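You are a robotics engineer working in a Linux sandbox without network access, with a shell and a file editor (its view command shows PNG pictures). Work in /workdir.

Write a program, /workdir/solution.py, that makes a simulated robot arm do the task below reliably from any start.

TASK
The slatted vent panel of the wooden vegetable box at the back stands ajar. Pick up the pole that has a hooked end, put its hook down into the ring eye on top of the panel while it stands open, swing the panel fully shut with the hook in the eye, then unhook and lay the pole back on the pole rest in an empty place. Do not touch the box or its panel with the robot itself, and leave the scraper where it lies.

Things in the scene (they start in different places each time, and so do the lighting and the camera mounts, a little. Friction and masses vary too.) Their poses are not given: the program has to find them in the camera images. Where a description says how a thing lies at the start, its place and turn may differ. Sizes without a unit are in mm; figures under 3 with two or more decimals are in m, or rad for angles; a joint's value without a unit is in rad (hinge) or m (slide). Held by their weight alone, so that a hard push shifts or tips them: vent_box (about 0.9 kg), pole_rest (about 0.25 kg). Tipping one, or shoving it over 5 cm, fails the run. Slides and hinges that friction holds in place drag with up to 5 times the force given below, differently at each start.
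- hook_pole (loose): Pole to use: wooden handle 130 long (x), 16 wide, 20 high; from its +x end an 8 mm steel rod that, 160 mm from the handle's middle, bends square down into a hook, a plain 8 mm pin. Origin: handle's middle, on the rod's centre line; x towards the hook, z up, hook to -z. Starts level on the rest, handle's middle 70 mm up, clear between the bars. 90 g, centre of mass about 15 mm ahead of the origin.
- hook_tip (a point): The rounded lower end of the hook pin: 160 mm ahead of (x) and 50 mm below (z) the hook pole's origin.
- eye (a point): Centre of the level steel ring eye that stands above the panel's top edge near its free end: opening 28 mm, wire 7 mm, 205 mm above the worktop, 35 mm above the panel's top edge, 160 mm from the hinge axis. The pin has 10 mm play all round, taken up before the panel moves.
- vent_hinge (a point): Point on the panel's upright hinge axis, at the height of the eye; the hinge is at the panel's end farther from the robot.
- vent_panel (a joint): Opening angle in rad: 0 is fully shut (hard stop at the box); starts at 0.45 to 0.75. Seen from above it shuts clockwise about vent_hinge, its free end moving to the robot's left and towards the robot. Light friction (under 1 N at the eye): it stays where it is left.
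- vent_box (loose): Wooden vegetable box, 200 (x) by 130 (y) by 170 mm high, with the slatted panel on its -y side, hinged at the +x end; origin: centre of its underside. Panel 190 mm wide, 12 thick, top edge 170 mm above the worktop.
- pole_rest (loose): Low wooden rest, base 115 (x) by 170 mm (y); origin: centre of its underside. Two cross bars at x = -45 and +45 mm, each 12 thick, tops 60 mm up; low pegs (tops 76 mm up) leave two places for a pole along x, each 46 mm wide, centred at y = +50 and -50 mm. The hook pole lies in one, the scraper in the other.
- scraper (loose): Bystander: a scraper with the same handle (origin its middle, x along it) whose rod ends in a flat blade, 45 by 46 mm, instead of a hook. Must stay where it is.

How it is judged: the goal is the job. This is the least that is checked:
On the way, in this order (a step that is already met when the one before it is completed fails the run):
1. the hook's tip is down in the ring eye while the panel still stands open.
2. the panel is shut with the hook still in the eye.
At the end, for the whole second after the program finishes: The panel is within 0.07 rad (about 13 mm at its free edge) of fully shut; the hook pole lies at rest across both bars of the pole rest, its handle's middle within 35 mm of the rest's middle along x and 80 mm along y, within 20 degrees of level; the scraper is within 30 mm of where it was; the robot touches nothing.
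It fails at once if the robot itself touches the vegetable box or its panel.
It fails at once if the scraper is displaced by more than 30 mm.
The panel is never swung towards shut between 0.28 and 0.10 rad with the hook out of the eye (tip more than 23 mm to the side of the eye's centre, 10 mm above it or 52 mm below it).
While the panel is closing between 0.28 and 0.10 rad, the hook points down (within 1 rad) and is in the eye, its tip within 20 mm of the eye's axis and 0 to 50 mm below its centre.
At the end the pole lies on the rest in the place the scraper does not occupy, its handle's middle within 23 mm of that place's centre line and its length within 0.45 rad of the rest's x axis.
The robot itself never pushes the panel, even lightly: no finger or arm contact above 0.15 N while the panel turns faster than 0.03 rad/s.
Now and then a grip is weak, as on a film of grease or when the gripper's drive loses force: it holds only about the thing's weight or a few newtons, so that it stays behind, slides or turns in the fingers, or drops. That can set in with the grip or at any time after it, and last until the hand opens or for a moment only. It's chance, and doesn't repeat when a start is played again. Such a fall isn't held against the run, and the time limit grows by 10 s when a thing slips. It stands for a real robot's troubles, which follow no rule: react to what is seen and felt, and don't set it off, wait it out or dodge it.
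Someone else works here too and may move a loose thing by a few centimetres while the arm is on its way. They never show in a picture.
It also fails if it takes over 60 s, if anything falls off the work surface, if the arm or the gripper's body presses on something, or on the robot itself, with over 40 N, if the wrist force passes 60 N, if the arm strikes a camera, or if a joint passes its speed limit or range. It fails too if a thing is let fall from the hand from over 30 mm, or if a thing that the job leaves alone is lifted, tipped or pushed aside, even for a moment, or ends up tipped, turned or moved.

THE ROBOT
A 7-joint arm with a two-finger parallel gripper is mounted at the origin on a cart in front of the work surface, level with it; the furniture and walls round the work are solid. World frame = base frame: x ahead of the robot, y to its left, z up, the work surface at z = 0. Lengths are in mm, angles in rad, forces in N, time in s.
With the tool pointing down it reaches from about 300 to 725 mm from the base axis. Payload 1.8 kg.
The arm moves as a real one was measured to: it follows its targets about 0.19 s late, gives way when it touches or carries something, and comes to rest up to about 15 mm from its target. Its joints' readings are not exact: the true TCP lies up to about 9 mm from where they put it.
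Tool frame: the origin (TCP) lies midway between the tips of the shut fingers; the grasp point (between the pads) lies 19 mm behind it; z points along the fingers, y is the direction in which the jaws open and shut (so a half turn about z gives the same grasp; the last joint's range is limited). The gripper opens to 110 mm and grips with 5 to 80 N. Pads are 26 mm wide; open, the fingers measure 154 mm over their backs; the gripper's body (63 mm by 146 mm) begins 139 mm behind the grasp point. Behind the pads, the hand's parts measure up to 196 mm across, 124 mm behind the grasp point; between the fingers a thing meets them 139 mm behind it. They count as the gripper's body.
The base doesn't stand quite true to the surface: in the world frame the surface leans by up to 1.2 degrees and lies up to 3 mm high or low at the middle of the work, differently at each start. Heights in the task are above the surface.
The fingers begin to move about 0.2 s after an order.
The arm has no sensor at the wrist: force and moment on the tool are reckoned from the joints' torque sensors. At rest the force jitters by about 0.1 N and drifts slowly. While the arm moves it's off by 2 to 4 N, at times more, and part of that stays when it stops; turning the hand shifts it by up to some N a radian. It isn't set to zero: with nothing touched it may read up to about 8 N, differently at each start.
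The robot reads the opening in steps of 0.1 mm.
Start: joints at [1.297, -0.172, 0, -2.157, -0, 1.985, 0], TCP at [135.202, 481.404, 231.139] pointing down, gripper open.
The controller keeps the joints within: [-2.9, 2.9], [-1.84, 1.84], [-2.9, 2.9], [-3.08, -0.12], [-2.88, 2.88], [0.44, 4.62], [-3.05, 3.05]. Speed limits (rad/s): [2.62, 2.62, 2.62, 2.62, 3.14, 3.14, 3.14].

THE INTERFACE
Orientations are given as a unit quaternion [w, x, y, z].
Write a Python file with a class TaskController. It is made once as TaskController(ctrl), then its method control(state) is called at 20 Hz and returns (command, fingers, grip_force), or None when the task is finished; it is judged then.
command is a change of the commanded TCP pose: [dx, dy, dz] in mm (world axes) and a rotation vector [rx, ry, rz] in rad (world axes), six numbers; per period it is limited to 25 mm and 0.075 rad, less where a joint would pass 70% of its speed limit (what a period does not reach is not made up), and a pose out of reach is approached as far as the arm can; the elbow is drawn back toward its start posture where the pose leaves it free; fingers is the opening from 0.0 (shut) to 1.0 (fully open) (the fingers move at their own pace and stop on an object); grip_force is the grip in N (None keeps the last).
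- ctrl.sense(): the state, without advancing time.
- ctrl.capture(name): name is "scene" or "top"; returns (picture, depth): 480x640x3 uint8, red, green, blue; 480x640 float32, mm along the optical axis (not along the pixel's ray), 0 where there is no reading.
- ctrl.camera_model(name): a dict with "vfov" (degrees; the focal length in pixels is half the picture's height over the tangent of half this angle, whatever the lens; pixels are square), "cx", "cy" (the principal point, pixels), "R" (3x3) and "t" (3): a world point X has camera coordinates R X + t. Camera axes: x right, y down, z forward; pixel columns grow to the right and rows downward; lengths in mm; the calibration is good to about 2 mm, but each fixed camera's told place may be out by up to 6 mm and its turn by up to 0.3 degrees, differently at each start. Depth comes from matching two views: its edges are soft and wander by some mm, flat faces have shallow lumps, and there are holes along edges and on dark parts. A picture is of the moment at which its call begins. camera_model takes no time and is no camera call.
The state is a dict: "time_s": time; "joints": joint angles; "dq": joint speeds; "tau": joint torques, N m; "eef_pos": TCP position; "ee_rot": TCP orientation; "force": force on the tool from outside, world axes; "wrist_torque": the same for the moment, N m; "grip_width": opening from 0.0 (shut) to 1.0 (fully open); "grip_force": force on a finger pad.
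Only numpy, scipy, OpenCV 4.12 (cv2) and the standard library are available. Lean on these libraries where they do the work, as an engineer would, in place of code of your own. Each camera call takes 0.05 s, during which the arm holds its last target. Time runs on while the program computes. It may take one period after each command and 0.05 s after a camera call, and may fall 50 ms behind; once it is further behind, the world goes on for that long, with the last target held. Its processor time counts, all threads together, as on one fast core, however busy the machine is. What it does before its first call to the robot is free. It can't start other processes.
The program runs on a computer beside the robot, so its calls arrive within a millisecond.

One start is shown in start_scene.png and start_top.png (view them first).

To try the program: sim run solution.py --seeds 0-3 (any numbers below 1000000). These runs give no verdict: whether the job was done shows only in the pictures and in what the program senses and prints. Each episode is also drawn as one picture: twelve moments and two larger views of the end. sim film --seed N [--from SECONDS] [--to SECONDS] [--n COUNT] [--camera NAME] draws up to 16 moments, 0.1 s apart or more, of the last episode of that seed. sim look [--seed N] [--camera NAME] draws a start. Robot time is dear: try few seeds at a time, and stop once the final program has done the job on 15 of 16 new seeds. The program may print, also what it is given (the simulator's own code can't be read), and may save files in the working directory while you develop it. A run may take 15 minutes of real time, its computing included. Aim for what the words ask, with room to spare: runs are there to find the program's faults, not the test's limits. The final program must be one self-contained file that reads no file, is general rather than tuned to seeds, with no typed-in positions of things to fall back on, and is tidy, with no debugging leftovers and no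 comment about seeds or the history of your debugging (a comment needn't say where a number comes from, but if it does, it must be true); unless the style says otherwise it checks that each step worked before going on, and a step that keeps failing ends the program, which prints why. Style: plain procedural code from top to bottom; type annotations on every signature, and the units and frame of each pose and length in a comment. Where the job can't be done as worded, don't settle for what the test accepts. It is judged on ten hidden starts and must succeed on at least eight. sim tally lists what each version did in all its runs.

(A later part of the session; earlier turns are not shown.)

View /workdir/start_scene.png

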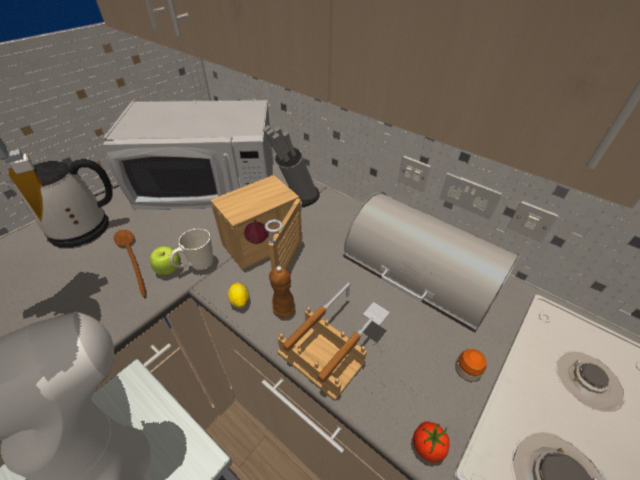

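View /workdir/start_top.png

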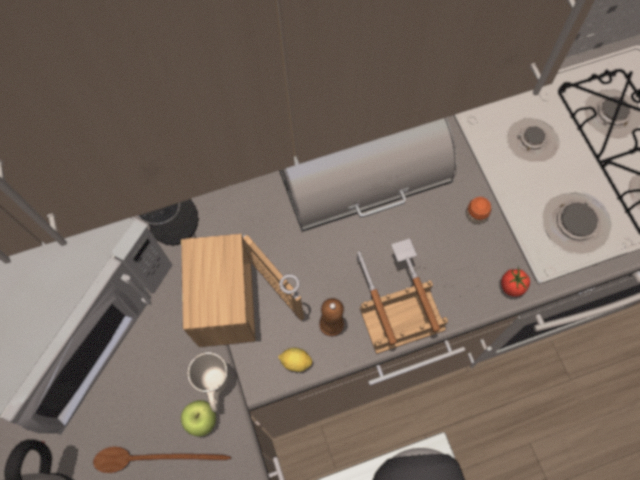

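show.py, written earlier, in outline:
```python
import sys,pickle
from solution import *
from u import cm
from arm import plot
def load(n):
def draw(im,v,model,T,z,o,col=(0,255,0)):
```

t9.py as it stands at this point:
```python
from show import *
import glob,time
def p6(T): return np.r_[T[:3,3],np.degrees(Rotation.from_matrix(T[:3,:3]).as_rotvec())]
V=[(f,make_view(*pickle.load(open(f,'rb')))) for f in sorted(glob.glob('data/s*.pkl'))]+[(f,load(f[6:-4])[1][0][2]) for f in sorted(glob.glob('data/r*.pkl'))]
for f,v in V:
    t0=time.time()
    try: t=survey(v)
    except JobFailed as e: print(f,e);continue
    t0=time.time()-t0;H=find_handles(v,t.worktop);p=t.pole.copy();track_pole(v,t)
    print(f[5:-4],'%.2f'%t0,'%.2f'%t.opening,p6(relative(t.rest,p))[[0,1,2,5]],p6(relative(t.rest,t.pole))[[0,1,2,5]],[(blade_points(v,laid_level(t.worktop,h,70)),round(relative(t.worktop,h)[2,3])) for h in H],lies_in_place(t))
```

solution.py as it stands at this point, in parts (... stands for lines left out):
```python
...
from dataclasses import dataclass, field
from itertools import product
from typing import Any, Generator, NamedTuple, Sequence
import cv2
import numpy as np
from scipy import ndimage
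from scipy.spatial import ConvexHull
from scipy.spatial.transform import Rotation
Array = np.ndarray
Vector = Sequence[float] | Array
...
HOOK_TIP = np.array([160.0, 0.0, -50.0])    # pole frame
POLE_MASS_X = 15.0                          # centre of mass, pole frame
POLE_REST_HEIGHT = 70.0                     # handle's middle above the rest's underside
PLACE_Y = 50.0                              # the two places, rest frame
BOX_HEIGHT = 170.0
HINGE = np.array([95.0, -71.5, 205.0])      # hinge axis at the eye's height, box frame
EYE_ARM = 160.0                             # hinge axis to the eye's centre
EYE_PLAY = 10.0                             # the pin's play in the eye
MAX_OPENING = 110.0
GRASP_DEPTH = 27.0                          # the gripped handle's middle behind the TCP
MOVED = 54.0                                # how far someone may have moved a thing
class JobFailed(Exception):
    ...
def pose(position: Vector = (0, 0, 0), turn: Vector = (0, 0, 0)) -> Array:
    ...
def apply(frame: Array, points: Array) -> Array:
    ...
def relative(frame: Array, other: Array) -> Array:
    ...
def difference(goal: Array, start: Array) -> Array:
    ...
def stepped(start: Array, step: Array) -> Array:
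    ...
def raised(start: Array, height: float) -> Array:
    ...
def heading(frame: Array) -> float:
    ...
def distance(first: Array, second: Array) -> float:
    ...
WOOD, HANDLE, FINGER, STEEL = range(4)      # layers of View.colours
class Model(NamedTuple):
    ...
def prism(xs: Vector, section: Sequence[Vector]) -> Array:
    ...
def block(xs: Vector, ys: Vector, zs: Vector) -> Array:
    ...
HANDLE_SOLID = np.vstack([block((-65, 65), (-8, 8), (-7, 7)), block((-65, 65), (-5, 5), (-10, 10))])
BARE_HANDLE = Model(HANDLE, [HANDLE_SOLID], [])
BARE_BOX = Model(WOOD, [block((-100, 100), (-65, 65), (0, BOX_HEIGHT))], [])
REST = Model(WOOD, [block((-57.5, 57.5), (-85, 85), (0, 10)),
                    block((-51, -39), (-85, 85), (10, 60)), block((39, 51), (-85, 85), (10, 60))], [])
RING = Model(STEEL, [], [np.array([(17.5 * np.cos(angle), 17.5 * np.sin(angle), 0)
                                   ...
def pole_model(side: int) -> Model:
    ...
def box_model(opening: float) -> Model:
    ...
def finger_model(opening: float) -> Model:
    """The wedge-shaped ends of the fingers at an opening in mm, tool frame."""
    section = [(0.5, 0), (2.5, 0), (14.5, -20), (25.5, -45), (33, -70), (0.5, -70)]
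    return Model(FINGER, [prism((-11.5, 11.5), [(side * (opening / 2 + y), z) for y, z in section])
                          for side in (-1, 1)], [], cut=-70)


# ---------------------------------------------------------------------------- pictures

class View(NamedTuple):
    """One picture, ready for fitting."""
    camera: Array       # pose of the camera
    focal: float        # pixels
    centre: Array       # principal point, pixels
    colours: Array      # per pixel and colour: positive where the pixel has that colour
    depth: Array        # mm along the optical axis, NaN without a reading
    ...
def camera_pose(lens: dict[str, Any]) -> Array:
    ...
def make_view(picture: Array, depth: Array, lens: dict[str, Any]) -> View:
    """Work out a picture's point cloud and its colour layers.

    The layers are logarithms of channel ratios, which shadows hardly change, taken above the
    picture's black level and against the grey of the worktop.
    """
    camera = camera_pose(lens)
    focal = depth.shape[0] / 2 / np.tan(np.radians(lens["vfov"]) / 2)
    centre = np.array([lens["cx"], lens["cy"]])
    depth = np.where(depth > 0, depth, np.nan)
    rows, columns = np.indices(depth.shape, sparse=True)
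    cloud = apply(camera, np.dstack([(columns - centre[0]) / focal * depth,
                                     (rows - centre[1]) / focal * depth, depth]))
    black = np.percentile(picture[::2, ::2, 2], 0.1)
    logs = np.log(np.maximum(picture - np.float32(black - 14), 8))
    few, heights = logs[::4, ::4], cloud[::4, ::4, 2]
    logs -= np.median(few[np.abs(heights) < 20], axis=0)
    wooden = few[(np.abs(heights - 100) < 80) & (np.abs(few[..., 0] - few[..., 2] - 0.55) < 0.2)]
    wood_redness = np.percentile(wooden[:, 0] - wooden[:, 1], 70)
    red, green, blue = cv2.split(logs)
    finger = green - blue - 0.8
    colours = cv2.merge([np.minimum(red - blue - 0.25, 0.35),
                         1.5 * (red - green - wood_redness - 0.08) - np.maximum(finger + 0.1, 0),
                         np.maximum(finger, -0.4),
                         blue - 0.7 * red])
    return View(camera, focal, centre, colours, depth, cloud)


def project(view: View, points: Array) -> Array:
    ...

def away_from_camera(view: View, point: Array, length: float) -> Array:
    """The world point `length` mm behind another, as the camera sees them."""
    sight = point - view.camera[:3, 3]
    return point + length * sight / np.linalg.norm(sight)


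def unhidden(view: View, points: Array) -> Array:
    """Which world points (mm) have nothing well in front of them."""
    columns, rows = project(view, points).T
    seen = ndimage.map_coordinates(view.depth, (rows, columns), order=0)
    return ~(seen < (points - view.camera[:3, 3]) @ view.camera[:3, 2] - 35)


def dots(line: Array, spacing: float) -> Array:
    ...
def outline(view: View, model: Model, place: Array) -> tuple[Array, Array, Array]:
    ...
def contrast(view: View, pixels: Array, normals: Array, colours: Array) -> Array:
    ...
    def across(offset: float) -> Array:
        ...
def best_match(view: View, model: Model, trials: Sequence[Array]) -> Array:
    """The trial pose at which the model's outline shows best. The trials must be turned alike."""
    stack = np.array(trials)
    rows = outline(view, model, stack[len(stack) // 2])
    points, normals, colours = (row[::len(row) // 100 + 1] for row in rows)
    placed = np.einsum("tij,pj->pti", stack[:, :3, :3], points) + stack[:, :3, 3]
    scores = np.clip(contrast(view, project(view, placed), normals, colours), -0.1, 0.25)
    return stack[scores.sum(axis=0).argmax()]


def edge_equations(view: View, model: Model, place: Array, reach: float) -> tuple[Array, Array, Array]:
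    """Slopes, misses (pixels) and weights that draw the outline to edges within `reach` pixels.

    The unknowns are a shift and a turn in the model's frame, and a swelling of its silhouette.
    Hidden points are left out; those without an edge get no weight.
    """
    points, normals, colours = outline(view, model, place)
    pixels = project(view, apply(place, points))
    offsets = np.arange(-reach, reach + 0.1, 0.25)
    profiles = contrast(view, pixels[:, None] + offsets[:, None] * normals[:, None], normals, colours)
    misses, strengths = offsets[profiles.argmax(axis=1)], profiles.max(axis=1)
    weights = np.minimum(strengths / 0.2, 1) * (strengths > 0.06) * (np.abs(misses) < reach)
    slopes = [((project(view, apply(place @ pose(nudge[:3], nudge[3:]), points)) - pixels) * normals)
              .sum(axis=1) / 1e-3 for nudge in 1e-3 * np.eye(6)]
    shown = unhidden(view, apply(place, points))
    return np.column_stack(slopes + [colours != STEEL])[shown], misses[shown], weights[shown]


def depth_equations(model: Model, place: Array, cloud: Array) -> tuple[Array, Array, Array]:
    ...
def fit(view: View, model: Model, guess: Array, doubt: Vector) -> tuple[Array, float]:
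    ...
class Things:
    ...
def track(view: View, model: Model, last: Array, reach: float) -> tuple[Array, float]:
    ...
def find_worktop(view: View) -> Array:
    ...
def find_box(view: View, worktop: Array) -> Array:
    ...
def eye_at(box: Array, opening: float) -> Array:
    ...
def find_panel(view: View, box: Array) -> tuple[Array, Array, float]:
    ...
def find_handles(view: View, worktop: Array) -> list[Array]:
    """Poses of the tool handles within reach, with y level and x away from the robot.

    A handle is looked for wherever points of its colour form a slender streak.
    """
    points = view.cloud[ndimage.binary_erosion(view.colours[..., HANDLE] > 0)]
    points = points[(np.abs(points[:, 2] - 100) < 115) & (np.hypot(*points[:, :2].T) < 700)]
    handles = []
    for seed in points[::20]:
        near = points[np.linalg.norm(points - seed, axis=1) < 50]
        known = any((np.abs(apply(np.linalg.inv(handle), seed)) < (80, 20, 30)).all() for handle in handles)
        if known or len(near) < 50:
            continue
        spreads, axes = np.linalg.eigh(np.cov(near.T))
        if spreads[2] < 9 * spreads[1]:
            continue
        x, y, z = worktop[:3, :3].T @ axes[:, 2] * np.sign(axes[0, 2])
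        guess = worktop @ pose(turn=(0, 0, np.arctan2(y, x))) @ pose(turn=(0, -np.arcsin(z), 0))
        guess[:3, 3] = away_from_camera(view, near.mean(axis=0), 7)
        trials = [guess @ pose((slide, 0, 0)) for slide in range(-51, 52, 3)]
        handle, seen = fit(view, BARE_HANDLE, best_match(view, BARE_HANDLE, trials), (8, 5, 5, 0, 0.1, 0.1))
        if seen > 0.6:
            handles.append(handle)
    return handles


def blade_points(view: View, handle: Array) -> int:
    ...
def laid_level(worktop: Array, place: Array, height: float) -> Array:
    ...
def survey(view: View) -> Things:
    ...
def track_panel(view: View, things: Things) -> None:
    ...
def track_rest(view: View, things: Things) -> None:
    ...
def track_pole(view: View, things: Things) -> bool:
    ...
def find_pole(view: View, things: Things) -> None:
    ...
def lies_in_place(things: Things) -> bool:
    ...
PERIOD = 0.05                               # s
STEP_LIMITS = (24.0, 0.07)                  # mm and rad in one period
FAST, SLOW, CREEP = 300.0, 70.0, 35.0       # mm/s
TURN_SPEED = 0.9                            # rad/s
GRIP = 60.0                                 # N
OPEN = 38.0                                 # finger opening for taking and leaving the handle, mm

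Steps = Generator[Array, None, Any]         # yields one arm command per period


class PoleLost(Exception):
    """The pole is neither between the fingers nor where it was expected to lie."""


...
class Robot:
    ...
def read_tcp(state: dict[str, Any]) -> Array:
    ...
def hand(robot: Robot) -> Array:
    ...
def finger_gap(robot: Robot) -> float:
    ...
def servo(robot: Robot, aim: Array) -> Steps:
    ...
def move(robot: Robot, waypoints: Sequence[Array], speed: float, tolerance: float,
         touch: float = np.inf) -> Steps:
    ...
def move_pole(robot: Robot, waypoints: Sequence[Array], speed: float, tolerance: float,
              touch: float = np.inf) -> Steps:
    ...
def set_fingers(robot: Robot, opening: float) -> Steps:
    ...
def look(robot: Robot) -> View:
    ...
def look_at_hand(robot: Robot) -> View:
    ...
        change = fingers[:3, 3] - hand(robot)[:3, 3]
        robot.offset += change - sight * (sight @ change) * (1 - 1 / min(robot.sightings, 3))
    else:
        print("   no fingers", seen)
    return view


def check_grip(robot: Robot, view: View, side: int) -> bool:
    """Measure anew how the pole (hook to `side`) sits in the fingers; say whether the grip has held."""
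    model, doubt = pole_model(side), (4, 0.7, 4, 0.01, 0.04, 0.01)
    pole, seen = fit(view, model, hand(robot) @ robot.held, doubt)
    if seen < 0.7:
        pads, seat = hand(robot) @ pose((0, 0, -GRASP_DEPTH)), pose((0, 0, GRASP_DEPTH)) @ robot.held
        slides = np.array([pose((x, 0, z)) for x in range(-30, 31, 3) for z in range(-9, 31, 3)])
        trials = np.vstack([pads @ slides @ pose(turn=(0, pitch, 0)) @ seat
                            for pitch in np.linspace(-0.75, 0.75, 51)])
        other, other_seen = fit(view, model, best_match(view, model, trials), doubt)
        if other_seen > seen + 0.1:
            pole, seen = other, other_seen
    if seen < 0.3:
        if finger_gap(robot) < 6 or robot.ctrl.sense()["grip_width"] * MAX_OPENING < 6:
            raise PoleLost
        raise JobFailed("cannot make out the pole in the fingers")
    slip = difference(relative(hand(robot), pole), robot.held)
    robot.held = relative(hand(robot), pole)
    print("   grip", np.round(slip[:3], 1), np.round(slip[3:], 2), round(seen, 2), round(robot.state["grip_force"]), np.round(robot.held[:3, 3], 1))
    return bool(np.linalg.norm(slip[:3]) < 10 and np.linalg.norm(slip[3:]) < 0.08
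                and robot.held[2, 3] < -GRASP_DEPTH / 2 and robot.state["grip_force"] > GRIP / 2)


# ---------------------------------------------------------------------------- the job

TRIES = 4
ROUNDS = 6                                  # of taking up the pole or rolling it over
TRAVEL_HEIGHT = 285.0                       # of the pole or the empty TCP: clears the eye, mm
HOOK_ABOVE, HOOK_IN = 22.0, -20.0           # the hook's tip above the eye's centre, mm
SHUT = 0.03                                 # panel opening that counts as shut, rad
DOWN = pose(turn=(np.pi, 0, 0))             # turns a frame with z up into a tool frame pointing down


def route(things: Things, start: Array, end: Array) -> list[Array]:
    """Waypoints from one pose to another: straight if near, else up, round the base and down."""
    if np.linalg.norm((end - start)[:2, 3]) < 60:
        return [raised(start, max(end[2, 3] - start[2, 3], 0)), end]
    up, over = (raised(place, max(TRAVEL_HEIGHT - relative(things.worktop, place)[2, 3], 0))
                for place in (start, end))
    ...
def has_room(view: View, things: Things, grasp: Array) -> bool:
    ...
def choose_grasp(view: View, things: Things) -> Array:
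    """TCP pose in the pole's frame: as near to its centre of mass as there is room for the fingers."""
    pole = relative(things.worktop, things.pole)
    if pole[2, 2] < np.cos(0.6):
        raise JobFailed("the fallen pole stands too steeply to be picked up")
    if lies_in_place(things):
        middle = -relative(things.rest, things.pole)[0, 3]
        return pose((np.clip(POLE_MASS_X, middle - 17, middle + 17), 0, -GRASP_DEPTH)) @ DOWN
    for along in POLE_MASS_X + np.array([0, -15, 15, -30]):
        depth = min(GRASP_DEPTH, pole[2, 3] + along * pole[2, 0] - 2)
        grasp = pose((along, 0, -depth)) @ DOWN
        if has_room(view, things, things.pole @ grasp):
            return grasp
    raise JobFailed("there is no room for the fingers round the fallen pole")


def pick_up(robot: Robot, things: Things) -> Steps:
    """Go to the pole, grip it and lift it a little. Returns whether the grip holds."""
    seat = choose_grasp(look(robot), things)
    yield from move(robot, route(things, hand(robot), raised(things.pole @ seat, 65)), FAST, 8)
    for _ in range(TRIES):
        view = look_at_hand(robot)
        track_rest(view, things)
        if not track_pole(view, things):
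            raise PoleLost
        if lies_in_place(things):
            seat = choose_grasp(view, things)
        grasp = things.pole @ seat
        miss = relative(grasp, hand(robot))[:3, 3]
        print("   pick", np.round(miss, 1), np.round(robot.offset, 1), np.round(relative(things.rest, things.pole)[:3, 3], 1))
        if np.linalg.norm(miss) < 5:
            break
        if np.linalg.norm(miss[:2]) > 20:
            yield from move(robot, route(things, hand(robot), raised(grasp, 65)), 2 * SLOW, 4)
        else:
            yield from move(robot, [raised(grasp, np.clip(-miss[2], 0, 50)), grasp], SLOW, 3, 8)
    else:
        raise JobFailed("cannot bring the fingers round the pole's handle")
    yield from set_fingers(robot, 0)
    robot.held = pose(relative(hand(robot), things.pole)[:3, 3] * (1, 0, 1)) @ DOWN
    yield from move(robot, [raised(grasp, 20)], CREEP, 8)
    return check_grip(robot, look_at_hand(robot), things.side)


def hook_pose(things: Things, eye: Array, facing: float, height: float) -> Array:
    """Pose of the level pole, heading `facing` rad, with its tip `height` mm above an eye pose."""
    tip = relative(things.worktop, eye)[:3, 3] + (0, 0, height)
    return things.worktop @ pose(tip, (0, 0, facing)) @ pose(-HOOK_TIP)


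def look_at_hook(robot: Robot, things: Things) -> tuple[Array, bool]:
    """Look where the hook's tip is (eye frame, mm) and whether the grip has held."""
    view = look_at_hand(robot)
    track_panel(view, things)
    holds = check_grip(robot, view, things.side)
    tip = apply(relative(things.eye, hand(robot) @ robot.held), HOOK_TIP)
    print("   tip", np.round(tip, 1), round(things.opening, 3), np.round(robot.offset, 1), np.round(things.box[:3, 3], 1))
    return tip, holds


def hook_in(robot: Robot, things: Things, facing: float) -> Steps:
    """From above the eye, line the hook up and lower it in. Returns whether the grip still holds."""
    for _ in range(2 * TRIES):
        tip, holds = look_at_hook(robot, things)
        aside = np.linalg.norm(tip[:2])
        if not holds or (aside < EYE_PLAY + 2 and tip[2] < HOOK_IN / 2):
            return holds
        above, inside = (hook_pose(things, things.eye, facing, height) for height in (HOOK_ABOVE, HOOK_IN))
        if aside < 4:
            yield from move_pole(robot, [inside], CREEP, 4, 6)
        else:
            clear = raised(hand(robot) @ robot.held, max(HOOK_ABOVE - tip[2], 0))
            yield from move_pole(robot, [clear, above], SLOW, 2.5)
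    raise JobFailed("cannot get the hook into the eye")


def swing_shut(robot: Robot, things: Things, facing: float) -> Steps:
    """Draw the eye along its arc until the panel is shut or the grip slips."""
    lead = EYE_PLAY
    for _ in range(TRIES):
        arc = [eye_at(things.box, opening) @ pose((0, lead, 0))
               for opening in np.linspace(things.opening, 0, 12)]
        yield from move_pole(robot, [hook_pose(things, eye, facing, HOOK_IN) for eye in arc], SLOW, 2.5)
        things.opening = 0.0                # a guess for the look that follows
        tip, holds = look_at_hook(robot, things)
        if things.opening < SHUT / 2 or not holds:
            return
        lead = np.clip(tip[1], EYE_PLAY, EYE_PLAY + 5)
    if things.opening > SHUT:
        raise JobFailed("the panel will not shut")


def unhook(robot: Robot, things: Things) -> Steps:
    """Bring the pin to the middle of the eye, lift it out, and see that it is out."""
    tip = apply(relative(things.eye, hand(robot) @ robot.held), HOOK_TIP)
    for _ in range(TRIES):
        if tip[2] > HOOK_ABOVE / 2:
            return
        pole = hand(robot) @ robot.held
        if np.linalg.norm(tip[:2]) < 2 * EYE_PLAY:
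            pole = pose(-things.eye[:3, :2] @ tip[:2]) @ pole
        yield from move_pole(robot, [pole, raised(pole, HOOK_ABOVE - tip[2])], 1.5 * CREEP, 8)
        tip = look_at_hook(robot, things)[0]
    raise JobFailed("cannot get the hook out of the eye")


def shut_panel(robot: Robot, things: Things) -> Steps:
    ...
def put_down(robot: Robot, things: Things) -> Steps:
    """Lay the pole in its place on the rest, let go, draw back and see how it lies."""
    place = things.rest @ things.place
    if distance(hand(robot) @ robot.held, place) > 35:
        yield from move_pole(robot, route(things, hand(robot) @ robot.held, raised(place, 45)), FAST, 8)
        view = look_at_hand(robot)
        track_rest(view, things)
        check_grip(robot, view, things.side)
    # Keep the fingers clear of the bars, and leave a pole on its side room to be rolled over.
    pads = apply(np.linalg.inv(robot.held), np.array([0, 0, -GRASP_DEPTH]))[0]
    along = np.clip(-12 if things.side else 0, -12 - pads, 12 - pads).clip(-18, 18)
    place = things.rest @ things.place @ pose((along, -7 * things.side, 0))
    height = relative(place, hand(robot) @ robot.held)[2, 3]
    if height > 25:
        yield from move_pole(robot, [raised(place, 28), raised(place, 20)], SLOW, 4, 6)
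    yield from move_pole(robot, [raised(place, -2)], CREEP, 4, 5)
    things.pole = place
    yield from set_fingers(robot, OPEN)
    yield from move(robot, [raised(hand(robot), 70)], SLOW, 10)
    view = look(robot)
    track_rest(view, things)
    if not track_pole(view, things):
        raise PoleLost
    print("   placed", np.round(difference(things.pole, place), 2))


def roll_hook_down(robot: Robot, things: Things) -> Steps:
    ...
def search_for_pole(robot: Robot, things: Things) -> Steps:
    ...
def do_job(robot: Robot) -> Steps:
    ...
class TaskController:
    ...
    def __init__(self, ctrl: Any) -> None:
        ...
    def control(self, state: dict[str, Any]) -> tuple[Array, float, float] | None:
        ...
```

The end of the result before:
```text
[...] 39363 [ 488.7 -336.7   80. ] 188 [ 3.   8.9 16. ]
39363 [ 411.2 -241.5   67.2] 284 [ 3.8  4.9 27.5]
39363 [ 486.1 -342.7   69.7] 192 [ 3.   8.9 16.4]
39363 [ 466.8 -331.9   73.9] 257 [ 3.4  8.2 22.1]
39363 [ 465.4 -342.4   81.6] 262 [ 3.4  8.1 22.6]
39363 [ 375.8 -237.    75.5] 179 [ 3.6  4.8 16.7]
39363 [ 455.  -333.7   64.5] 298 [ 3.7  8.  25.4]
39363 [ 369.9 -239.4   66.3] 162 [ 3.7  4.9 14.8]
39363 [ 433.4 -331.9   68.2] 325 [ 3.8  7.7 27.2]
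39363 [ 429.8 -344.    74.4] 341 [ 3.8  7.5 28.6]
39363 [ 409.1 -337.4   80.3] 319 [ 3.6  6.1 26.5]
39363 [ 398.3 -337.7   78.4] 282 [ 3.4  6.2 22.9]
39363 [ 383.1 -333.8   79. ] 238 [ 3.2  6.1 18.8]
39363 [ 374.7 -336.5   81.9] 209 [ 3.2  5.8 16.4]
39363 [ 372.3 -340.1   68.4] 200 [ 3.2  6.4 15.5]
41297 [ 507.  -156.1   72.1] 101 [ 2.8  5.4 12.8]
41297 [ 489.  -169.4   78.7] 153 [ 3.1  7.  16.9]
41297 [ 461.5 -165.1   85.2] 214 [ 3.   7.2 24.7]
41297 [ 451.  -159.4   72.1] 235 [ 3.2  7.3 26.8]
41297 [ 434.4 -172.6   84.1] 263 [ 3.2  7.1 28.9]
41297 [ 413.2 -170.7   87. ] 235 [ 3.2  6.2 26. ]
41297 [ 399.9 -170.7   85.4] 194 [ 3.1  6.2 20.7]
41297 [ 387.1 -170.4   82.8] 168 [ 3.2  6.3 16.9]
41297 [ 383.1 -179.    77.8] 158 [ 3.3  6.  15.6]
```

```bash
cd /workdir; python3 - <<'E'
s=open('solution.py').read()
def rep(a,b):
    global s
    assert a in s,a
    s=s.replace(a,b)
rep("""        spreads, axes = np.linalg.eigh(np.cov(near.T))
        if spreads[2] < 9 * spreads[1]:
            continue
""","""        variances, axes = np.linalg.eigh(np.cov(near.T))
        thickness, width, length = np.sqrt(np.abs(variances))
        if thickness > 5 or length < max(2 * width, 21):
            continue
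""")
rep("""        handle, seen = fit(view, BARE_HANDLE, best_match(view, BARE_HANDLE, trials), (8, 5, 5, 0, 0.1, 0.1))
""","""        handle = best_match(view, BARE_HANDLE, trials)
        for _ in range(2):
            handle, seen = fit(view, BARE_HANDLE, handle, (8, 5, 5, 0, 0.1, 0.1))
""")
open('solution.py','w').write(s)
E
python3 t9.py | cut -c1-150 | awk '{print $1,$2,$4,$5,$6,$7,$8,$NF}' | column -c 200
cat solution.py hook.py > dev.py; sim run dev.py --seeds 13-20
```

```text
seed 13: ran (28.62 s, 3.57 s of it while the program computed)
  peaks (forces smoothed over 0.04 s; joint_speed as a share of its limit): {'wrist_N': 3.96, 'joint_speed': 0.26}
  printed:
    log 41226
    4.6    pick [ -6.6  -6.1 -66.7] [-6.6  4.7  3.8] [ 9.3 50.9 69. ]
    7.2    pick [ 1.  -0.3  2.7] [-5.8  4.2  3.4] [ 8.5 49.9 68.8]
    9.0    grip [ 0.5 -0.4  0.7] [0.   0.01 0.  ] 0.91 60 [-10.3  -0.4 -27. ]
    12.1    grip [-5.9 -0.6  1.8] [ 0. -0.  0.] 0.81 60 [-16.2  -1.  -25.2]
    12.1    tip [-6.2  4.6 20.6] 0.653 [-6.   3.7  6.1] [611.  206.1   3.4]
    13.0    grip [-0.7 -0.5 -1.3] [0. 0. 0.] 0.81 60 [-16.8  -1.6 -26.5]
    13.0    tip [-2.1  0.2 23.5] 0.663 [-7.1  2.4  5.3] [610.8 206.4   3.5]
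    15.0    grip [ 1.3 -0.6  2.5] [-0. -0. -0.] 0.76 60 [-15.6  -2.1 -24.1]
    15.0    tip [  0.9   0.9 -21.1] 0.664 [-7.4  2.3  7.1] [610.8 206.2   3.6]
    18.0    grip [ 2.7 -0.5  3.7] [ 0.   -0.02  0.  ] 0.82 60 [-12.9  -2.6 -20.3]
    18.0    tip [  2.8   8.3 -23.8] 0.011 [-7.5  1.8  9.9] [610.5 206.9   3.5]
    19.9    grip [-1.8 -0.7 -5.1] [0.   0.01 0.  ] 0.77 60 [-14.7  -3.3 -25.5]
    19.9    tip [-1.  -2.6 24.2] -0.0 [-8.8 -0.6  6.3] [610.6 207.1   3.3]
    22.8    grip [5.5 0.8 3. ] [ 0.    0.01 -0.  ] 0.86 60 [ -9.2  -2.6 -22.5]
    25.0    touch [ 0.6 -0.2 -0.8]
    26.8    placed [ 0.49 -1.55 -0.68  0.   -0.    0.  ]
    26.8 Done: the panel is shut and the pole lies on the rest.
seed 14: ran (29.05 s, 3.9 s of it while the program computed)
  peaks (forces smoothed over 0.04 s; joint_speed as a share of its limit): {'wrist_N': 2.84, 'joint_speed': 0.24}
  printed:
    log 40266
    4.9    pick [ -4.9  -8.  -64.6] [-4.1  8.6  0.5] [ 0.8 50.4 69.2]
    7.6    pick [ 1.8 -0.  -1.1] [-5.3  8.   2.1] [ 1.4 50.7 69. ]
    9.3    grip [ 0.1 -1.1  0.4] [0.   0.02 0.01] 0.89 60 [-16.2  -1.1 -25.3]
    12.3    grip [-2.6  0.5 -2. ] [ 0.   -0.04 -0.01] 0.83 60 [-18.7  -0.6 -27.2]
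    12.3    tip [-5.2  4.6 15.1] 0.443 [-6.6  7.   2.4] [646.8 238.6   2.1]
    13.6    grip [ 0.2  0.1 -0.3] [ 0.   -0.   -0.01] 0.86 60 [-18.5  -0.4 -27.6]
    13.6    tip [-1.   0.1 20. ] 0.443 [-7.4  6.   2.4] [647.3 239.1   1.6]
    15.8    grip [-0.2 -1.6  3.3] [0.   0.01 0.01] 0.79 60 [-18.7  -2.1 -24.3]
    15.8    tip [ -0.5  -0.5 -20.1] 0.444 [-7.1  5.3  4.3] [647.  238.9   1.9]
    17.8    grip [-0.7  0.   0.2] [ 0.   -0.01 -0.  ] 0.87 60 [-19.4  -2.  -24.1]
    17.8    tip [  1.4  10.4 -21.5] 0.013 [-7.2  4.5  4.9] [647.5 239.4   1.5]
    19.6    grip [-0.2 -1.   0.6] [ 0.   -0.    0.01] 0.74 60 [-19.6  -3.  -23.5]
    19.6    tip [ 0.3  0.  20.3] 0.016 [-8.   4.1  5.2] [647.5 239.4   1.5]
    22.8    grip [4.7 0.6 2.2] [ 0.    0.03 -0.  ] 0.79 60 [-14.9  -2.4 -21.3]
    27.3    placed [-1.56 -1.17 -0.4   0.   -0.   -0.01]
    27.3 Done: the panel is shut and the pole lies on the rest.
seed 15: ran (29.22 s, 3.48 s of it while the program computed)
  peaks (forces smoothed over 0.04 s; joint_speed as a share of its limit): {'wrist_N': 2.81, 'joint_speed': 0.26}
  printed:
    log 40386
    5.0    pick [ -1.4  -4.7 -56.9] [-1.4  3.4 -6.3] [  3.7 -49.8  68.9]
    7.5    pick [ 0.   1.  -2.9] [-3.1  2.5 -2.5] [  3.3 -49.9  68.7]
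    9.2    grip [ 1.  -0.6  0.7] [ 0. -0.  0.] 0.83 60 [-12.8  -0.6 -22.4]
    12.7    grip [-2.7 -0.6 -1.1] [ 0.   -0.01 -0.  ] 0.79 60 [-15.5  -1.3 -23.5]
    12.7    tip [-2.   3.6 21.1] 0.464 [-2.4  2.2 -0.3] [609.9 128.9  -0.8]
    13.6    grip [ 0.8 -0.2  0.2] [ 0. -0. -0.] 0.84 60 [-14.7  -1.4 -23.3]
    13.6    tip [ 1.3  0.1 22.3] 0.464 [-3.3  1.6  0.2] [609.4 128.6  -0.4]
    15.6    grip [-0.2 -0.6  1.5] [ 0. -0. -0.] 0.76 60 [-15.   -2.  -21.9]
    15.6    tip [ -0.5   0.8 -21.6] 0.466 [-3.5  0.8  1.1] [609.7 129.   -0.3]
    18.1    grip [-1.2  0.1  0.6] [ 0.   -0.01 -0.  ] 0.82 60 [-16.1  -1.9 -21.3]
    18.1    tip [ -1.5  11.6 -21.5] 0.007 [-3.7  0.4  1.8] [608.8 127.3  -0.1]
    20.0    grip [0.6 0.3 0.6] [0. 0. 0.] 0.85 60 [-15.5  -1.5 -20.7]
    20.0    tip [ 2.1  0.3 21.3] 0.005 [-3.8  1.3  2.6] [609.  128.2  -0.1]
    23.1    grip [ 3.4 -0.1  0.9] [0.   0.02 0.  ] 0.84 60 [-12.2  -1.6 -19.8]
    27.5    placed [-1.51 -0.51 -0.61  0.    0.   -0.01]
    27.5 Done: the panel is shut and the pole lies on the rest.
seed 16: ran (27.64 s, 3.29 s of it while the program computed)
  peaks (forces smoothed over 0.04 s; joint_speed as a share of its limit): {'wrist_N': 4.33, 'joint_speed': 0.24}
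  printed:
    log 41121
    4.8    pick [ -0.3  -9.6 -57.9] [ 2.4  9.  -6.4] [ -0. -50.  69.]
    6.8    pick [-1.3  1.2  0.9] [ 0.9  8.3 -5.1] [ -0.1 -49.4  68.5]
    8.5    grip [-0.2 -0.   1.2] [ 0.   -0.01 -0.  ] 0.86 60 [-15.3  -0.  -27. ]
    11.9    grip [-0.8 -0.6  0.4] [ 0.    0.01 -0.  ] 0.81 60 [-16.   -0.7 -26.6]
    11.9    tip [-1.4  3.3 25.8] 0.512 [ 0.8  9.  -0.6] [627.2 174.   -3.5]
    14.0    grip [-0.1 -1.   1.8] [-0.   -0.    0.01] 0.81 60 [-16.1  -1.6 -24.9]
    14.0    tip [ -1.3  -0.4 -20.3] 0.512 [0.4 8.1 0.5] [627.2 174.4  -3.7]
    16.6    grip [ 0.  -0.3 -1. ] [ 0. -0.  0.] 0.83 60 [-16.1  -1.9 -25.9]
    16.6    tip [  1.    7.  -19.7] 0.014 [-1.2  6.5  0.4] [626.7 173.8  -3.2]
    18.4    grip [-1.8 -1.1 -0.2] [0.   0.01 0.  ] 0.9 60 [-17.8  -3.  -26.1]
    18.4    tip [-0.2 -1.2 22.1] 0.023 [-0.6  5.3  1. ] [627.5 175.5  -3.3]
    21.5    grip [4.2 0.7 1.1] [ 0.    0.02 -0.  ] 0.85 60 [-13.7  -2.3 -25. ]
    24.0    touch [ 0.4 -0.6 -3.1]
    25.9    placed [-0.4  -0.4  -0.75 -0.   -0.   -0.  ]
    25.9 Done: the panel is shut and the pole lies on the rest.
seed 17: ran (30.0 s, 3.55 s of it while the program computed)
  peaks (forces smoothed over 0.04 s; joint_speed as a share of its limit): {'wrist_N': 2.98, 'joint_speed': 0.25}
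  printed:
    log 40438
    4.9    pick [ -2.8  -8.9 -68.5] [-2.   7.3  4.9] [ -1.2 -49.6  69.1]
    7.6    pick [ 2.1 -0.8  2.3] [-1.6  7.2  3.8] [ -0.6 -49.4  69. ]
    9.4    grip [ 0.3 -0.5  1.1] [ 0.   -0.02  0.  ] 0.87 60 [-16.4  -0.5 -27.4]
    12.8    grip [-4.4 -0.  -1.9] [ 0.    0.   -0.01] 0.81 60 [-20.7  -0.5 -29.3]
    12.8    tip [-3.3  5.1 22.7] 0.667 [-3.4  6.2  3.4] [625.5 207.2   7.9]
    13.7    grip [ 1.2 -0.2  0.4] [ 0.   -0.01 -0.01] 0.84 60 [-19.6  -0.8 -28.9]
    13.7    tip [ 1.   0.4 21.8] 0.666 [-3.8  6.   3.7] [625.7 207.4   7.7]
    15.7    grip [ 0.2 -0.8  0.3] [ 0. -0.  0.] 0.8 60 [-19.3  -1.5 -28.6]
    15.7    tip [ -1.    0.1 -19.7] 0.668 [-3.9  5.2  3.3] [626.2 208.2   7.1]
    18.6    grip [-0.9  0.4 -0.3] [ 0.   -0.01 -0.01] 0.8 60 [-20.2  -1.1 -29. ]
    18.6    tip [ -2.6  11.9 -22. ] 0.006 [-5.   4.7  3. ] [625.8 206.6   7.2]
    20.6    grip [0.1 0.4 1.1] [ 0.    0.01 -0.  ] 0.82 60 [-20.1  -0.7 -27.9]
    20.6    tip [ 1.9  0.8 22. ] 0.001 [-4.1  5.2  4.6] [625.9 207.2   7.1]
    23.8    grip [ 2.7 -0.7  2.5] [0.   0.03 0.01] 0.89 60 [-17.4  -1.4 -25.4]
    28.2    placed [-0.   -0.81 -0.47  0.    0.   -0.02]
    28.2 Done: the panel is shut and the pole lies on the rest.
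seed 18: ran (27.3 s, 3.2 s of it while the program computed)
  peaks (forces smoothed over 0.04 s; joint_speed as a share of its limit): {'wrist_N': 3.03, 'joint_speed': 0.25}
  printed:
    log 39874
    4.7    pick [  1.   -4.7 -58. ] [ 0.5  3.8 -6.1] [  3.6 -49.7  69. ]
    7.2    pick [1.7 0.2 0.7] [-0.5  3.  -5.8] [  3.9 -49.2  68.7]
    9.0    grip [-0.1 -0.2  1.7] [ 0.   -0.03  0.  ] 0.9 60 [-15.4  -0.2 -24.9]
    11.8    grip [-1.6 -1.1 -2.1] [ 0.    0.02 -0.  ] 0.85 60 [-17.   -1.3 -27.1]
    11.8    tip [ 2.1  3.  26.3] 0.474 [ 0.1  3.  -4.1] [671.2 196.2   1.6]
    13.9    grip [ 0.3 -0.   0.8] [ 0. -0. -0.] 0.79 60 [-16.6  -1.3 -26.3]
    13.9    tip [ -0.5   0.7 -20.1] 0.488 [-0.2  3.  -3.9] [672.1 197.7   0.7]
    16.4    grip [ 0.3 -0.5  1.5] [ 0. -0.  0.] 0.84 60 [-16.3  -1.9 -24.8]
    16.4    tip [ -0.3   7.6 -20.6] 0.002 [-1.   2.3 -2.1] [671.7 197.5   0.5]
    18.1    grip [-0.   0.3  1.1] [ 0.  0. -0.] 0.87 60 [-16.3  -1.6 -23.7]
    18.1    tip [ 2.1 -0.2 21.2] -0.01 [-1.1  3.2 -1.1] [671.7 197.5   0.4]
    21.1    grip [2.5 0.  0.2] [ 0.  0. -0.] 0.9 60 [-13.8  -1.5 -23.5]
    25.5    placed [-0.38 -0.82 -0.66  0.    0.   -0.  ]
    25.5 Done: the panel is shut and the pole lies on the rest.
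seed 19: ran (11.95 s, 2.15 s of it while the program computed)
  peaks (forces smoothed over 0.04 s; joint_speed as a share of its limit): {'wrist_N': 2.22, 'joint_speed': 0.25}
  printed:
    log 41199
    5.0    pick [ -3.1  -8.7 -55.9] [-4.1  8.1 -7.7] [  9.6 -50.   68.9]
    7.6    pick [7.3 1.9 1. ] [-5.6  7.2 -8. ] [ -3.9 -49.9  68.8]
    8.6    pick [ 7.3 -0.3  0.2] [-5.3  7.3 -7.4] [-10.6 -50.1  68.9]
    9.6    pick [10.3  0.9  0.5] [-5.4  7.3 -6.8] [-22.2 -49.8  68.8]
    10.7 Stopped: cannot bring the fingers round the pole's handle.
seed 20: ran (29.12 s, 3.62 s of it while the program computed)
  peaks (forces smoothed over 0.04 s; joint_speed as a share of its limit): {'wrist_N': 2.74, 'joint_speed': 0.26}
  printed:
    log 39906
    4.7    pick [ -4.7  -0.3 -68.1] [-5.   1.1  3.3] [  6.6 -49.6  68.7]
    7.3    pick [ 0.6  0.4 -1.5] [-5.6  0.   6.5] [  7.  -49.5  68.3]
    9.0    grip [ 1.2 -0.3  1. ] [ 0. -0.  0.] 0.84 60 [-10.3  -0.3 -22.8]
    12.2    grip [-5.4 -0.4  3. ] [ 0.   -0.02  0.01] 0.81 60 [-15.8  -0.7 -19.7]
    12.2    tip [-7.7  4.1 15.6] 0.68 [-7.3 -3.   6.2] [584.7 211.7   3.8]
    13.2    grip [ 0.2 -0.8  0.2] [-0. -0. -0.] 0.81 60 [-15.6  -1.5 -19.6]
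    13.2    tip [-0.   1.5 22.7] 0.691 [-8.  -3.8  6.2] [584.3 211.3   4.3]
    15.2    grip [ 0.5 -0.1 -0.3] [-0.  0.  0.] 0.74 60 [-15.1  -1.6 -19.9]
    15.2    tip [  0.7  -0.3 -19.7] 0.705 [-7.6 -3.6  5.2] [584.3 212.2   4.3]
    18.2    grip [ 0.4 -0.2  1.7] [ 0.   -0.01  0.  ] 0.78 60 [-14.8  -1.8 -18.2]
    18.2    tip [ -2.8  10.  -22.9] -0.003 [-7.5 -4.8  6.4] [584.4 211.    3.8]
    20.1    grip [-0.9  0.3 -1. ] [0. 0. 0.] 0.83 60 [-15.7  -1.5 -19.1]
    20.1    tip [ 0.1 -1.7 23. ] -0.005 [-7.5 -5.1  6.2] [584.5 212.    3.6]
    23.2    grip [6.1 0.5 2.6] [ 0.  0. -0.] 0.92 60 [ -9.6  -1.  -16.6]
    27.3    placed [-0.16 -0.93 -0.85 -0.    0.    0.  ]
    27.3 Done: the panel is shut and the pole lies on the rest.
seed 13 drawn, picture: /workdir/pics/film_56_13.png
seed 14 drawn, picture: /workdir/pics/film_56_14.png
seed 15 drawn, picture: /workdir/pics/film_56_15.png
seed 16 drawn, picture: /workdir/pics/film_56_16.png
seed 17 drawn, picture: /workdir/pics/film_56_17.png
seed 18 drawn, picture: /workdir/pics/film_56_18.png
seed 19 drawn, picture: /workdir/pics/film_56_19.png
seed 20 drawn, picture: /workdir/pics/film_56_20.png
8 run
bash: column: command not found
```

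```bash
cd /workdir; python3 show.py 41199 2,3,4,5; python3 t9.py | grep -vc True
```

View /workdir/a.png

```text
2 5.0083 [-4.1  8.1 -7.7] 0.9875
3 7.5917 [-5.9  7.1 -6.5] 0.9875
4 8.5667 [-5.7  7.  -5.1] 0.9625
5 9.55 [-6.1  6.9 -4.5] 1.0
0
```

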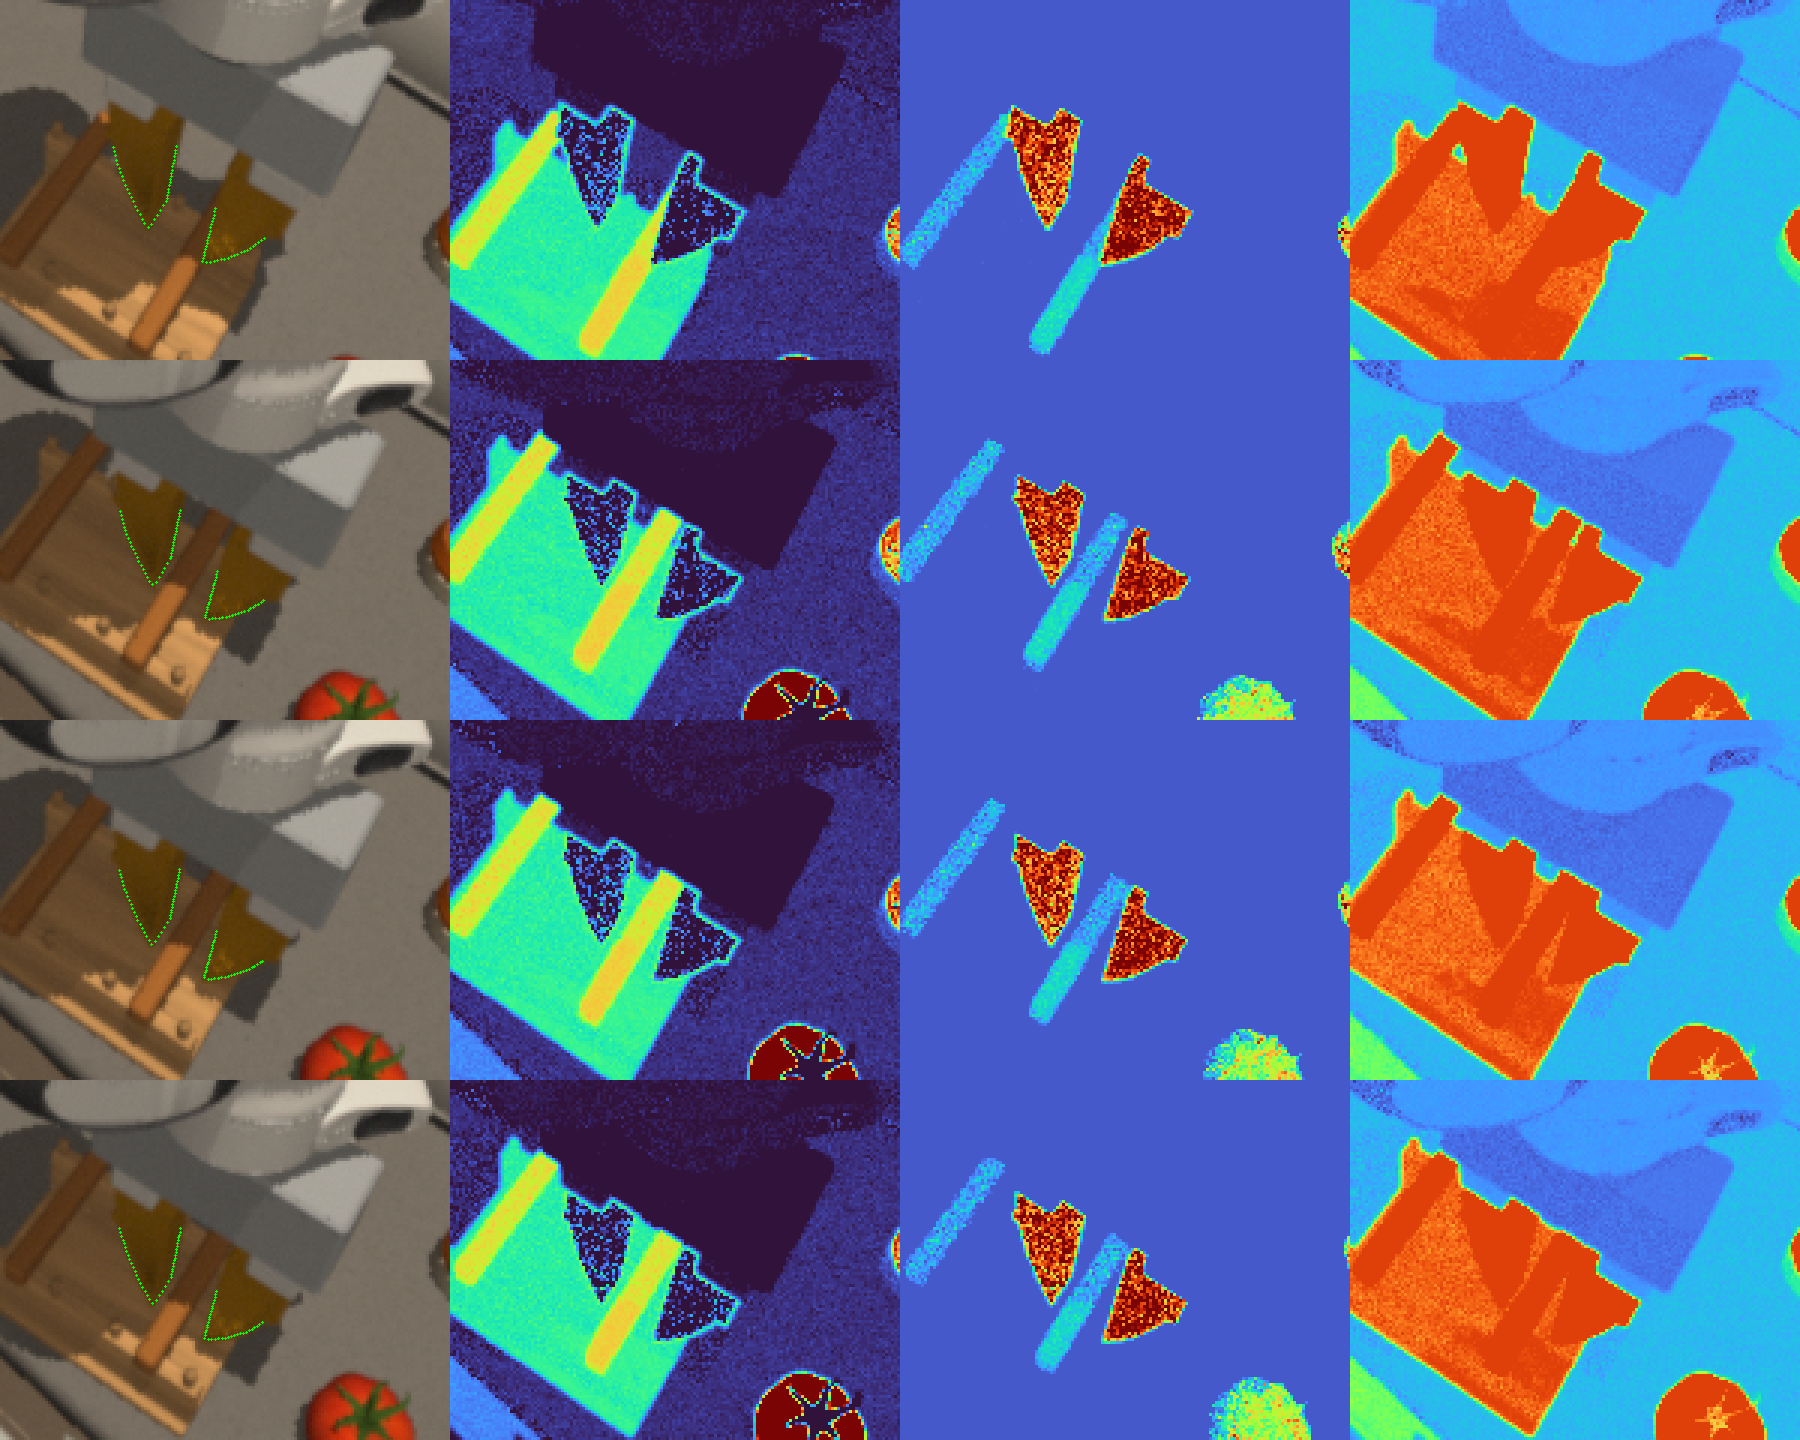

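```bash
cd /workdir; python3 - <<'E'
s=open('solution.py').read()
def rep(a,b):
    global s
    assert a in s,a
    s=s.replace(a,b)
rep("    depth: Array        # mm along the optical axis, NaN without a reading","    nearest: Array      # least depth round each pixel, mm along the optical axis")
rep("    return View(camera, focal, centre, colours, depth, cloud)","    nearest = cv2.erode(np.nan_to_num(depth, nan=1e4), np.ones((5, 5)))\n    return View(camera, focal, centre, colours, nearest, cloud)")
a=s.index("def unhidden(");b=s.index("def dots(")
s=s[:a]+'''def unhidden(view: View, points: Array, pixels: Array) -> Array:
    """Which world points (mm) have nothing well in front of them near their pixels (n x m x 2)."""
    nearest = cv2.remap(view.nearest, pixels.astype(np.float32), None, cv2.INTER_NEAREST)
    return nearest > (points - view.camera[:3, 3]) @ view.camera[:3, 2] - 40


'''+s[b:]
rep("""    scores = np.clip(contrast(view, project(view, placed), normals, colours), -0.1, 0.25)
""","""    pixels = project(view, placed)
    scores = np.clip(contrast(view, pixels, normals, colours), -0.1, 0.25) * unhidden(view, placed, pixels)
""")
rep("""    profiles = contrast(view, pixels[:, None] + offsets[:, None] * normals[:, None], normals, colours)
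""","""    across = pixels[:, None] + offsets[:, None] * normals[:, None]
    shown = unhidden(view, apply(place, points)[:, None], across)
    profiles = contrast(view, across, normals, colours) * shown
""")
rep("""    shown = unhidden(view, apply(place, points))
    return np.column_stack(slopes + [colours != STEEL])[shown], misses[shown], weights[shown]""","""    keep = shown[:, len(offsets) // 2]
    return np.column_stack(slopes + [colours != STEEL])[keep], misses[keep], weights[keep]""")
rep("""    model, doubt = pole_model(side), (4, 0.7, 4, 0.01, 0.04, 0.01)
    pole, seen = fit(view, model, hand(robot) @ robot.held, doubt)
""","""    model, doubt = pole_model(side), (4, 1, 4, 0.01, 0.04, 0.01)
    expected = between_pads(robot.held)
    pole, seen = fit(view, model, hand(robot) @ expected, doubt)
""")
rep("pose((0, 0, GRASP_DEPTH)) @ robot.held","pose((0, 0, GRASP_DEPTH)) @ expected")
rep("""        if finger_gap(robot) < 6 or robot.ctrl.sense()["grip_width"] * MAX_OPENING < 6:
            raise PoleLost
        raise JobFailed(""","""        for _ in range(5):                  # a pole that has just fallen lets the fingers close by now
            yield from servo(robot, robot.aims[-1])
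        raise JobFailed(""")
rep('''def check_grip(robot: Robot, view: View, side: int) -> bool:
    """Measure anew how the pole (hook to `side`) sits in the fingers; say whether the grip has held."""''','''def between_pads(held: Array) -> Array:
    """The nearest pose of the pole (tool frame) that flat pads allow: centred, and only pitched."""
    return pose(held[:3, 3] * (1, 0, 1), (0, np.arctan2(-held[2, 0], held[0, 0]), 0)) @ DOWN


def check_grip(robot: Robot, view: View, side: int) -> Steps:
    """Measure anew how the pole (hook to `side`) sits in the fingers. Returns whether the grip held."""''')
rep("DOWN = pose(turn=(np.pi, 0, 0))             # turns a frame with z up into a tool frame pointing down\n","")
rep("Steps = Generator","DOWN = pose(turn=(np.pi, 0, 0))             # turns a frame with z up into a tool frame pointing down\n\nSteps = Generator")
rep("mm\n\nDOWN","mm\nDOWN")
rep("robot.held = pose(relative(hand(robot), things.pole)[:3, 3] * (1, 0, 1)) @ DOWN","robot.held = between_pads(relative(hand(robot), things.pole))")
rep("return check_grip(robot, look_at_hand(robot), things.side)","return (yield from check_grip(robot, look_at_hand(robot), things.side))")
rep("holds = check_grip(","holds = yield from check_grip(");rep("        check_grip(robot, view, things.side)","        yield from check_grip(robot, view, things.side)")
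rep('''-> tuple[Array, bool]:
    """Look where the hook's tip is (eye frame, mm) and whether the grip has held."""''','''-> Steps:
    """Look at the eye. Returns where the hook's tip is (eye frame, mm) and whether the grip held."""''')
rep("tip, holds = look_at_hook","tip, holds = yield from look_at_hook");rep("tip = look_at_hook(robot, things)[0]","tip, _ = yield from look_at_hook(robot, things)")
rep("middle - 17, middle + 17","middle - 15, middle + 15")
rep("    lead = EYE_PLAY\n","    lead = EYE_PLAY + 1.5                   # the pin runs ahead of the eye, and presses the panel home\n")
rep("        lead = np.clip(tip[1], EYE_PLAY, EYE_PLAY + 5)\n","        lead += 2\n")
rep("""        tip, holds = yield from look_at_hook(robot, things)
        if things.opening < SHUT / 2""","""        _, holds = yield from look_at_hook(robot, things)
        if things.opening < SHUT / 2""")
rep("SHUT = 0.03 ","SHUT = 0.04 ")
open('solution.py','w').write(s)
E
cat > t7.py <<'E'
from show import *
import solution,glob
solution.print=lambda *a:None
def run(g):
    try:
        while True: next(g)
    except StopIteration as e: return e.value
def replay(n):
    log,S=load(n);t=survey(S[0][2]);T=read_tcp(S[0][0]);r=Robot(None,S[0][0],[T]*3,T,T);o=f'{n} ';p0=t.pole
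    for i,(st,pic,v) in enumerate(S):
        if st['time_s']<2: continue
        r.state=st;solution.look=lambda robot:v;look_at_hand(r)
        if st['grip_force']>1:
            if r.held is None: r.held=pose((-15,0,-25),(np.pi,0,0))
            run(check_grip(r,v,0));o+=f'{r.held[:3,3].round().astype(int)}'
            if st['eef_pos'][1]>-80 and st['eef_pos'][2]>150:
                if st['eef_pos'][1]>t.eye[1,3]+55: t.opening=0
                track_panel(v,t);tip=apply(relative(t.eye,hand(r)@r.held),HOOK_TIP)
                if t.opening<.2: o+=f'(y{tip[1]:.0f} o{t.opening*160:.1f})'
        else:
            track_rest(v,t);track_pole(v,t);o+=f'<{relative(p0,t.pole)[0,3]:.1f}>'
    print(o)
for f in sorted(glob.glob('data/r*.pkl')): replay(f[6:-4])
E
python3 t7.py
```

```text
38896 <0.9><0.8>[-14  -1 -22][-15  -1 -21][-16  -2 -23][-16  -2 -23][-16  -2 -23][-16  -2 -22](y8 o-1.4)[-16  -2 -23](y-0 o-1.1)[-13  -2 -19]<-3.0>
39460 <1.4><1.2>[-14  -1 -27][-13  -1 -26][-16  -2 -26][-18  -1 -27][-17  -2 -19][-16  -2 -21](y8 o2.9)[-17  -1 -20](y-0 o2.8)[-13  -1 -18]<-3.1>
39472 <1.1><2.0>[ -7  -1 -24][ -6  -1 -25][ -8  -1 -26][ -8  -1 -25][ -9  -1 -25][-10  -2 -23](y8 o1.8)[ -9  -3 -24](y-3 o0.1)[ -6  -1 -21]<-9.4>
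39725 <-0.1><0.3>[-11   0 -26][-11   0 -26][-15   0 -26][-16   0 -24][-16  -1 -22][-13   0 -23](y8 o-0.4)[-14  -1 -23](y1 o-0.8)[ -9  -1 -21]<-7.1>
39874 <1.3><1.1>[-15   0 -25][-17  -2 -27][-17  -1 -26][-17  -2 -25](y7 o0.3)[-17  -1 -24](y-1 o-0.9)[-14  -1 -24]<-4.4>
39876 <0.7><1.1>[-14   0 -28][-15   0 -27][-20  -1 -28][-21   0 -27][-21   1 -27](y7 o-1.6)[-21  -1 -28](y0 o-1.8)[-15   0 -25]<-3.9>
39906 <0.6><0.9>[-11   0 -23][-16  -1 -20][-13  -2 -19][-13  -1 -20][-15  -1 -19](y11 o-0.5)[-16  -1 -19](y-1 o-0.6)[-10  -1 -17]<-6.4>
40266 <0.8><1.1>[-16  -1 -25][-19   0 -27][-19   0 -28][-19  -2 -24][-20  -1 -24](y9 o2.1)[-20  -3 -24](y-2 o2.8)[-15  -2 -22]<-4.4>
40386 <1.0><1.1>[-13  -1 -22][-16  -1 -23][-15  -1 -24][-15  -2 -22][-16  -1 -22](y10 o1.0)[-17  -1 -22](y-2 o0.8)[-12  -1 -20]<-3.5>
40438 <1.0><1.2>[-16  -1 -27][-21   0 -29][-20  -1 -29][-21  -1 -29][-21   0 -29](y9 o0.9)[-22   0 -28](y-2 o0.2)[-18  -1 -25]<-3.2>
40658 <0.4><0.4><0.5>[-12  -1 -27][-13  -1 -28][-15  -1 -28][-15  -1 -27][-14  -1 -28][-16   0 -28](y11 o2.8)[-16   0 -28](y-5 o2.9)[-13  -1 -26]<-6.5>
40684 <-0.1><0.2>[ -7  -1 -24][ -6  -1 -24][ -9  -2 -27][ -8  -2 -27][-10  -1 -28][ -8   0 -26][ -9   0 -25](y9 o1.1)[ -9  -1 -27](y-1 o-0.7)[ -6  -1 -24]<-13.6>
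40718 <0.6><0.9><1.2>[-16  -1 -28][-16  -2 -27][-20  -1 -28][-19  -3 -28][-21  -3 -29][-19  -2 -28](y9 o0.0)[-21   1 -27](y-2 o1.5)[-15  -2 -24]<1.0>
41081 <1.5><0.5>[-13  -1 -27][-13  -1 -26][-19   0 -25][-17   0 -25][-19   1 -24](y7 o-0.9)[-19  -1 -26](y-3 o-0.2)[-14   0 -26]<-2.8>
41121 <0.6><0.4>[-15   0 -27][-16  -1 -27][-16  -2 -25][-17  -1 -26](y6 o2.3)[-18  -3 -26](y-1 o3.7)[-14  -2 -25]<-1.6>
41144 <0.9><1.3>[-15   0 -26][-14  -1 -24][-18  -1 -27][-17  -1 -27][-16  -3 -26][-18  -1 -26](y8 o0.0)[-20   0 -28](y-4 o-1.8)[-13  -1 -23]<-1.2>
41199 <0.9><0.8><0.9><1.5>
41226 <0.8><0.1>[-11  -1 -27][-16  -1 -25][-17  -1 -27][-16  -2 -24][-13  -2 -20](y8 o1.6)[-15  -3 -25](y-3 o0.2)[ -9  -2 -23]<-8.0>
```

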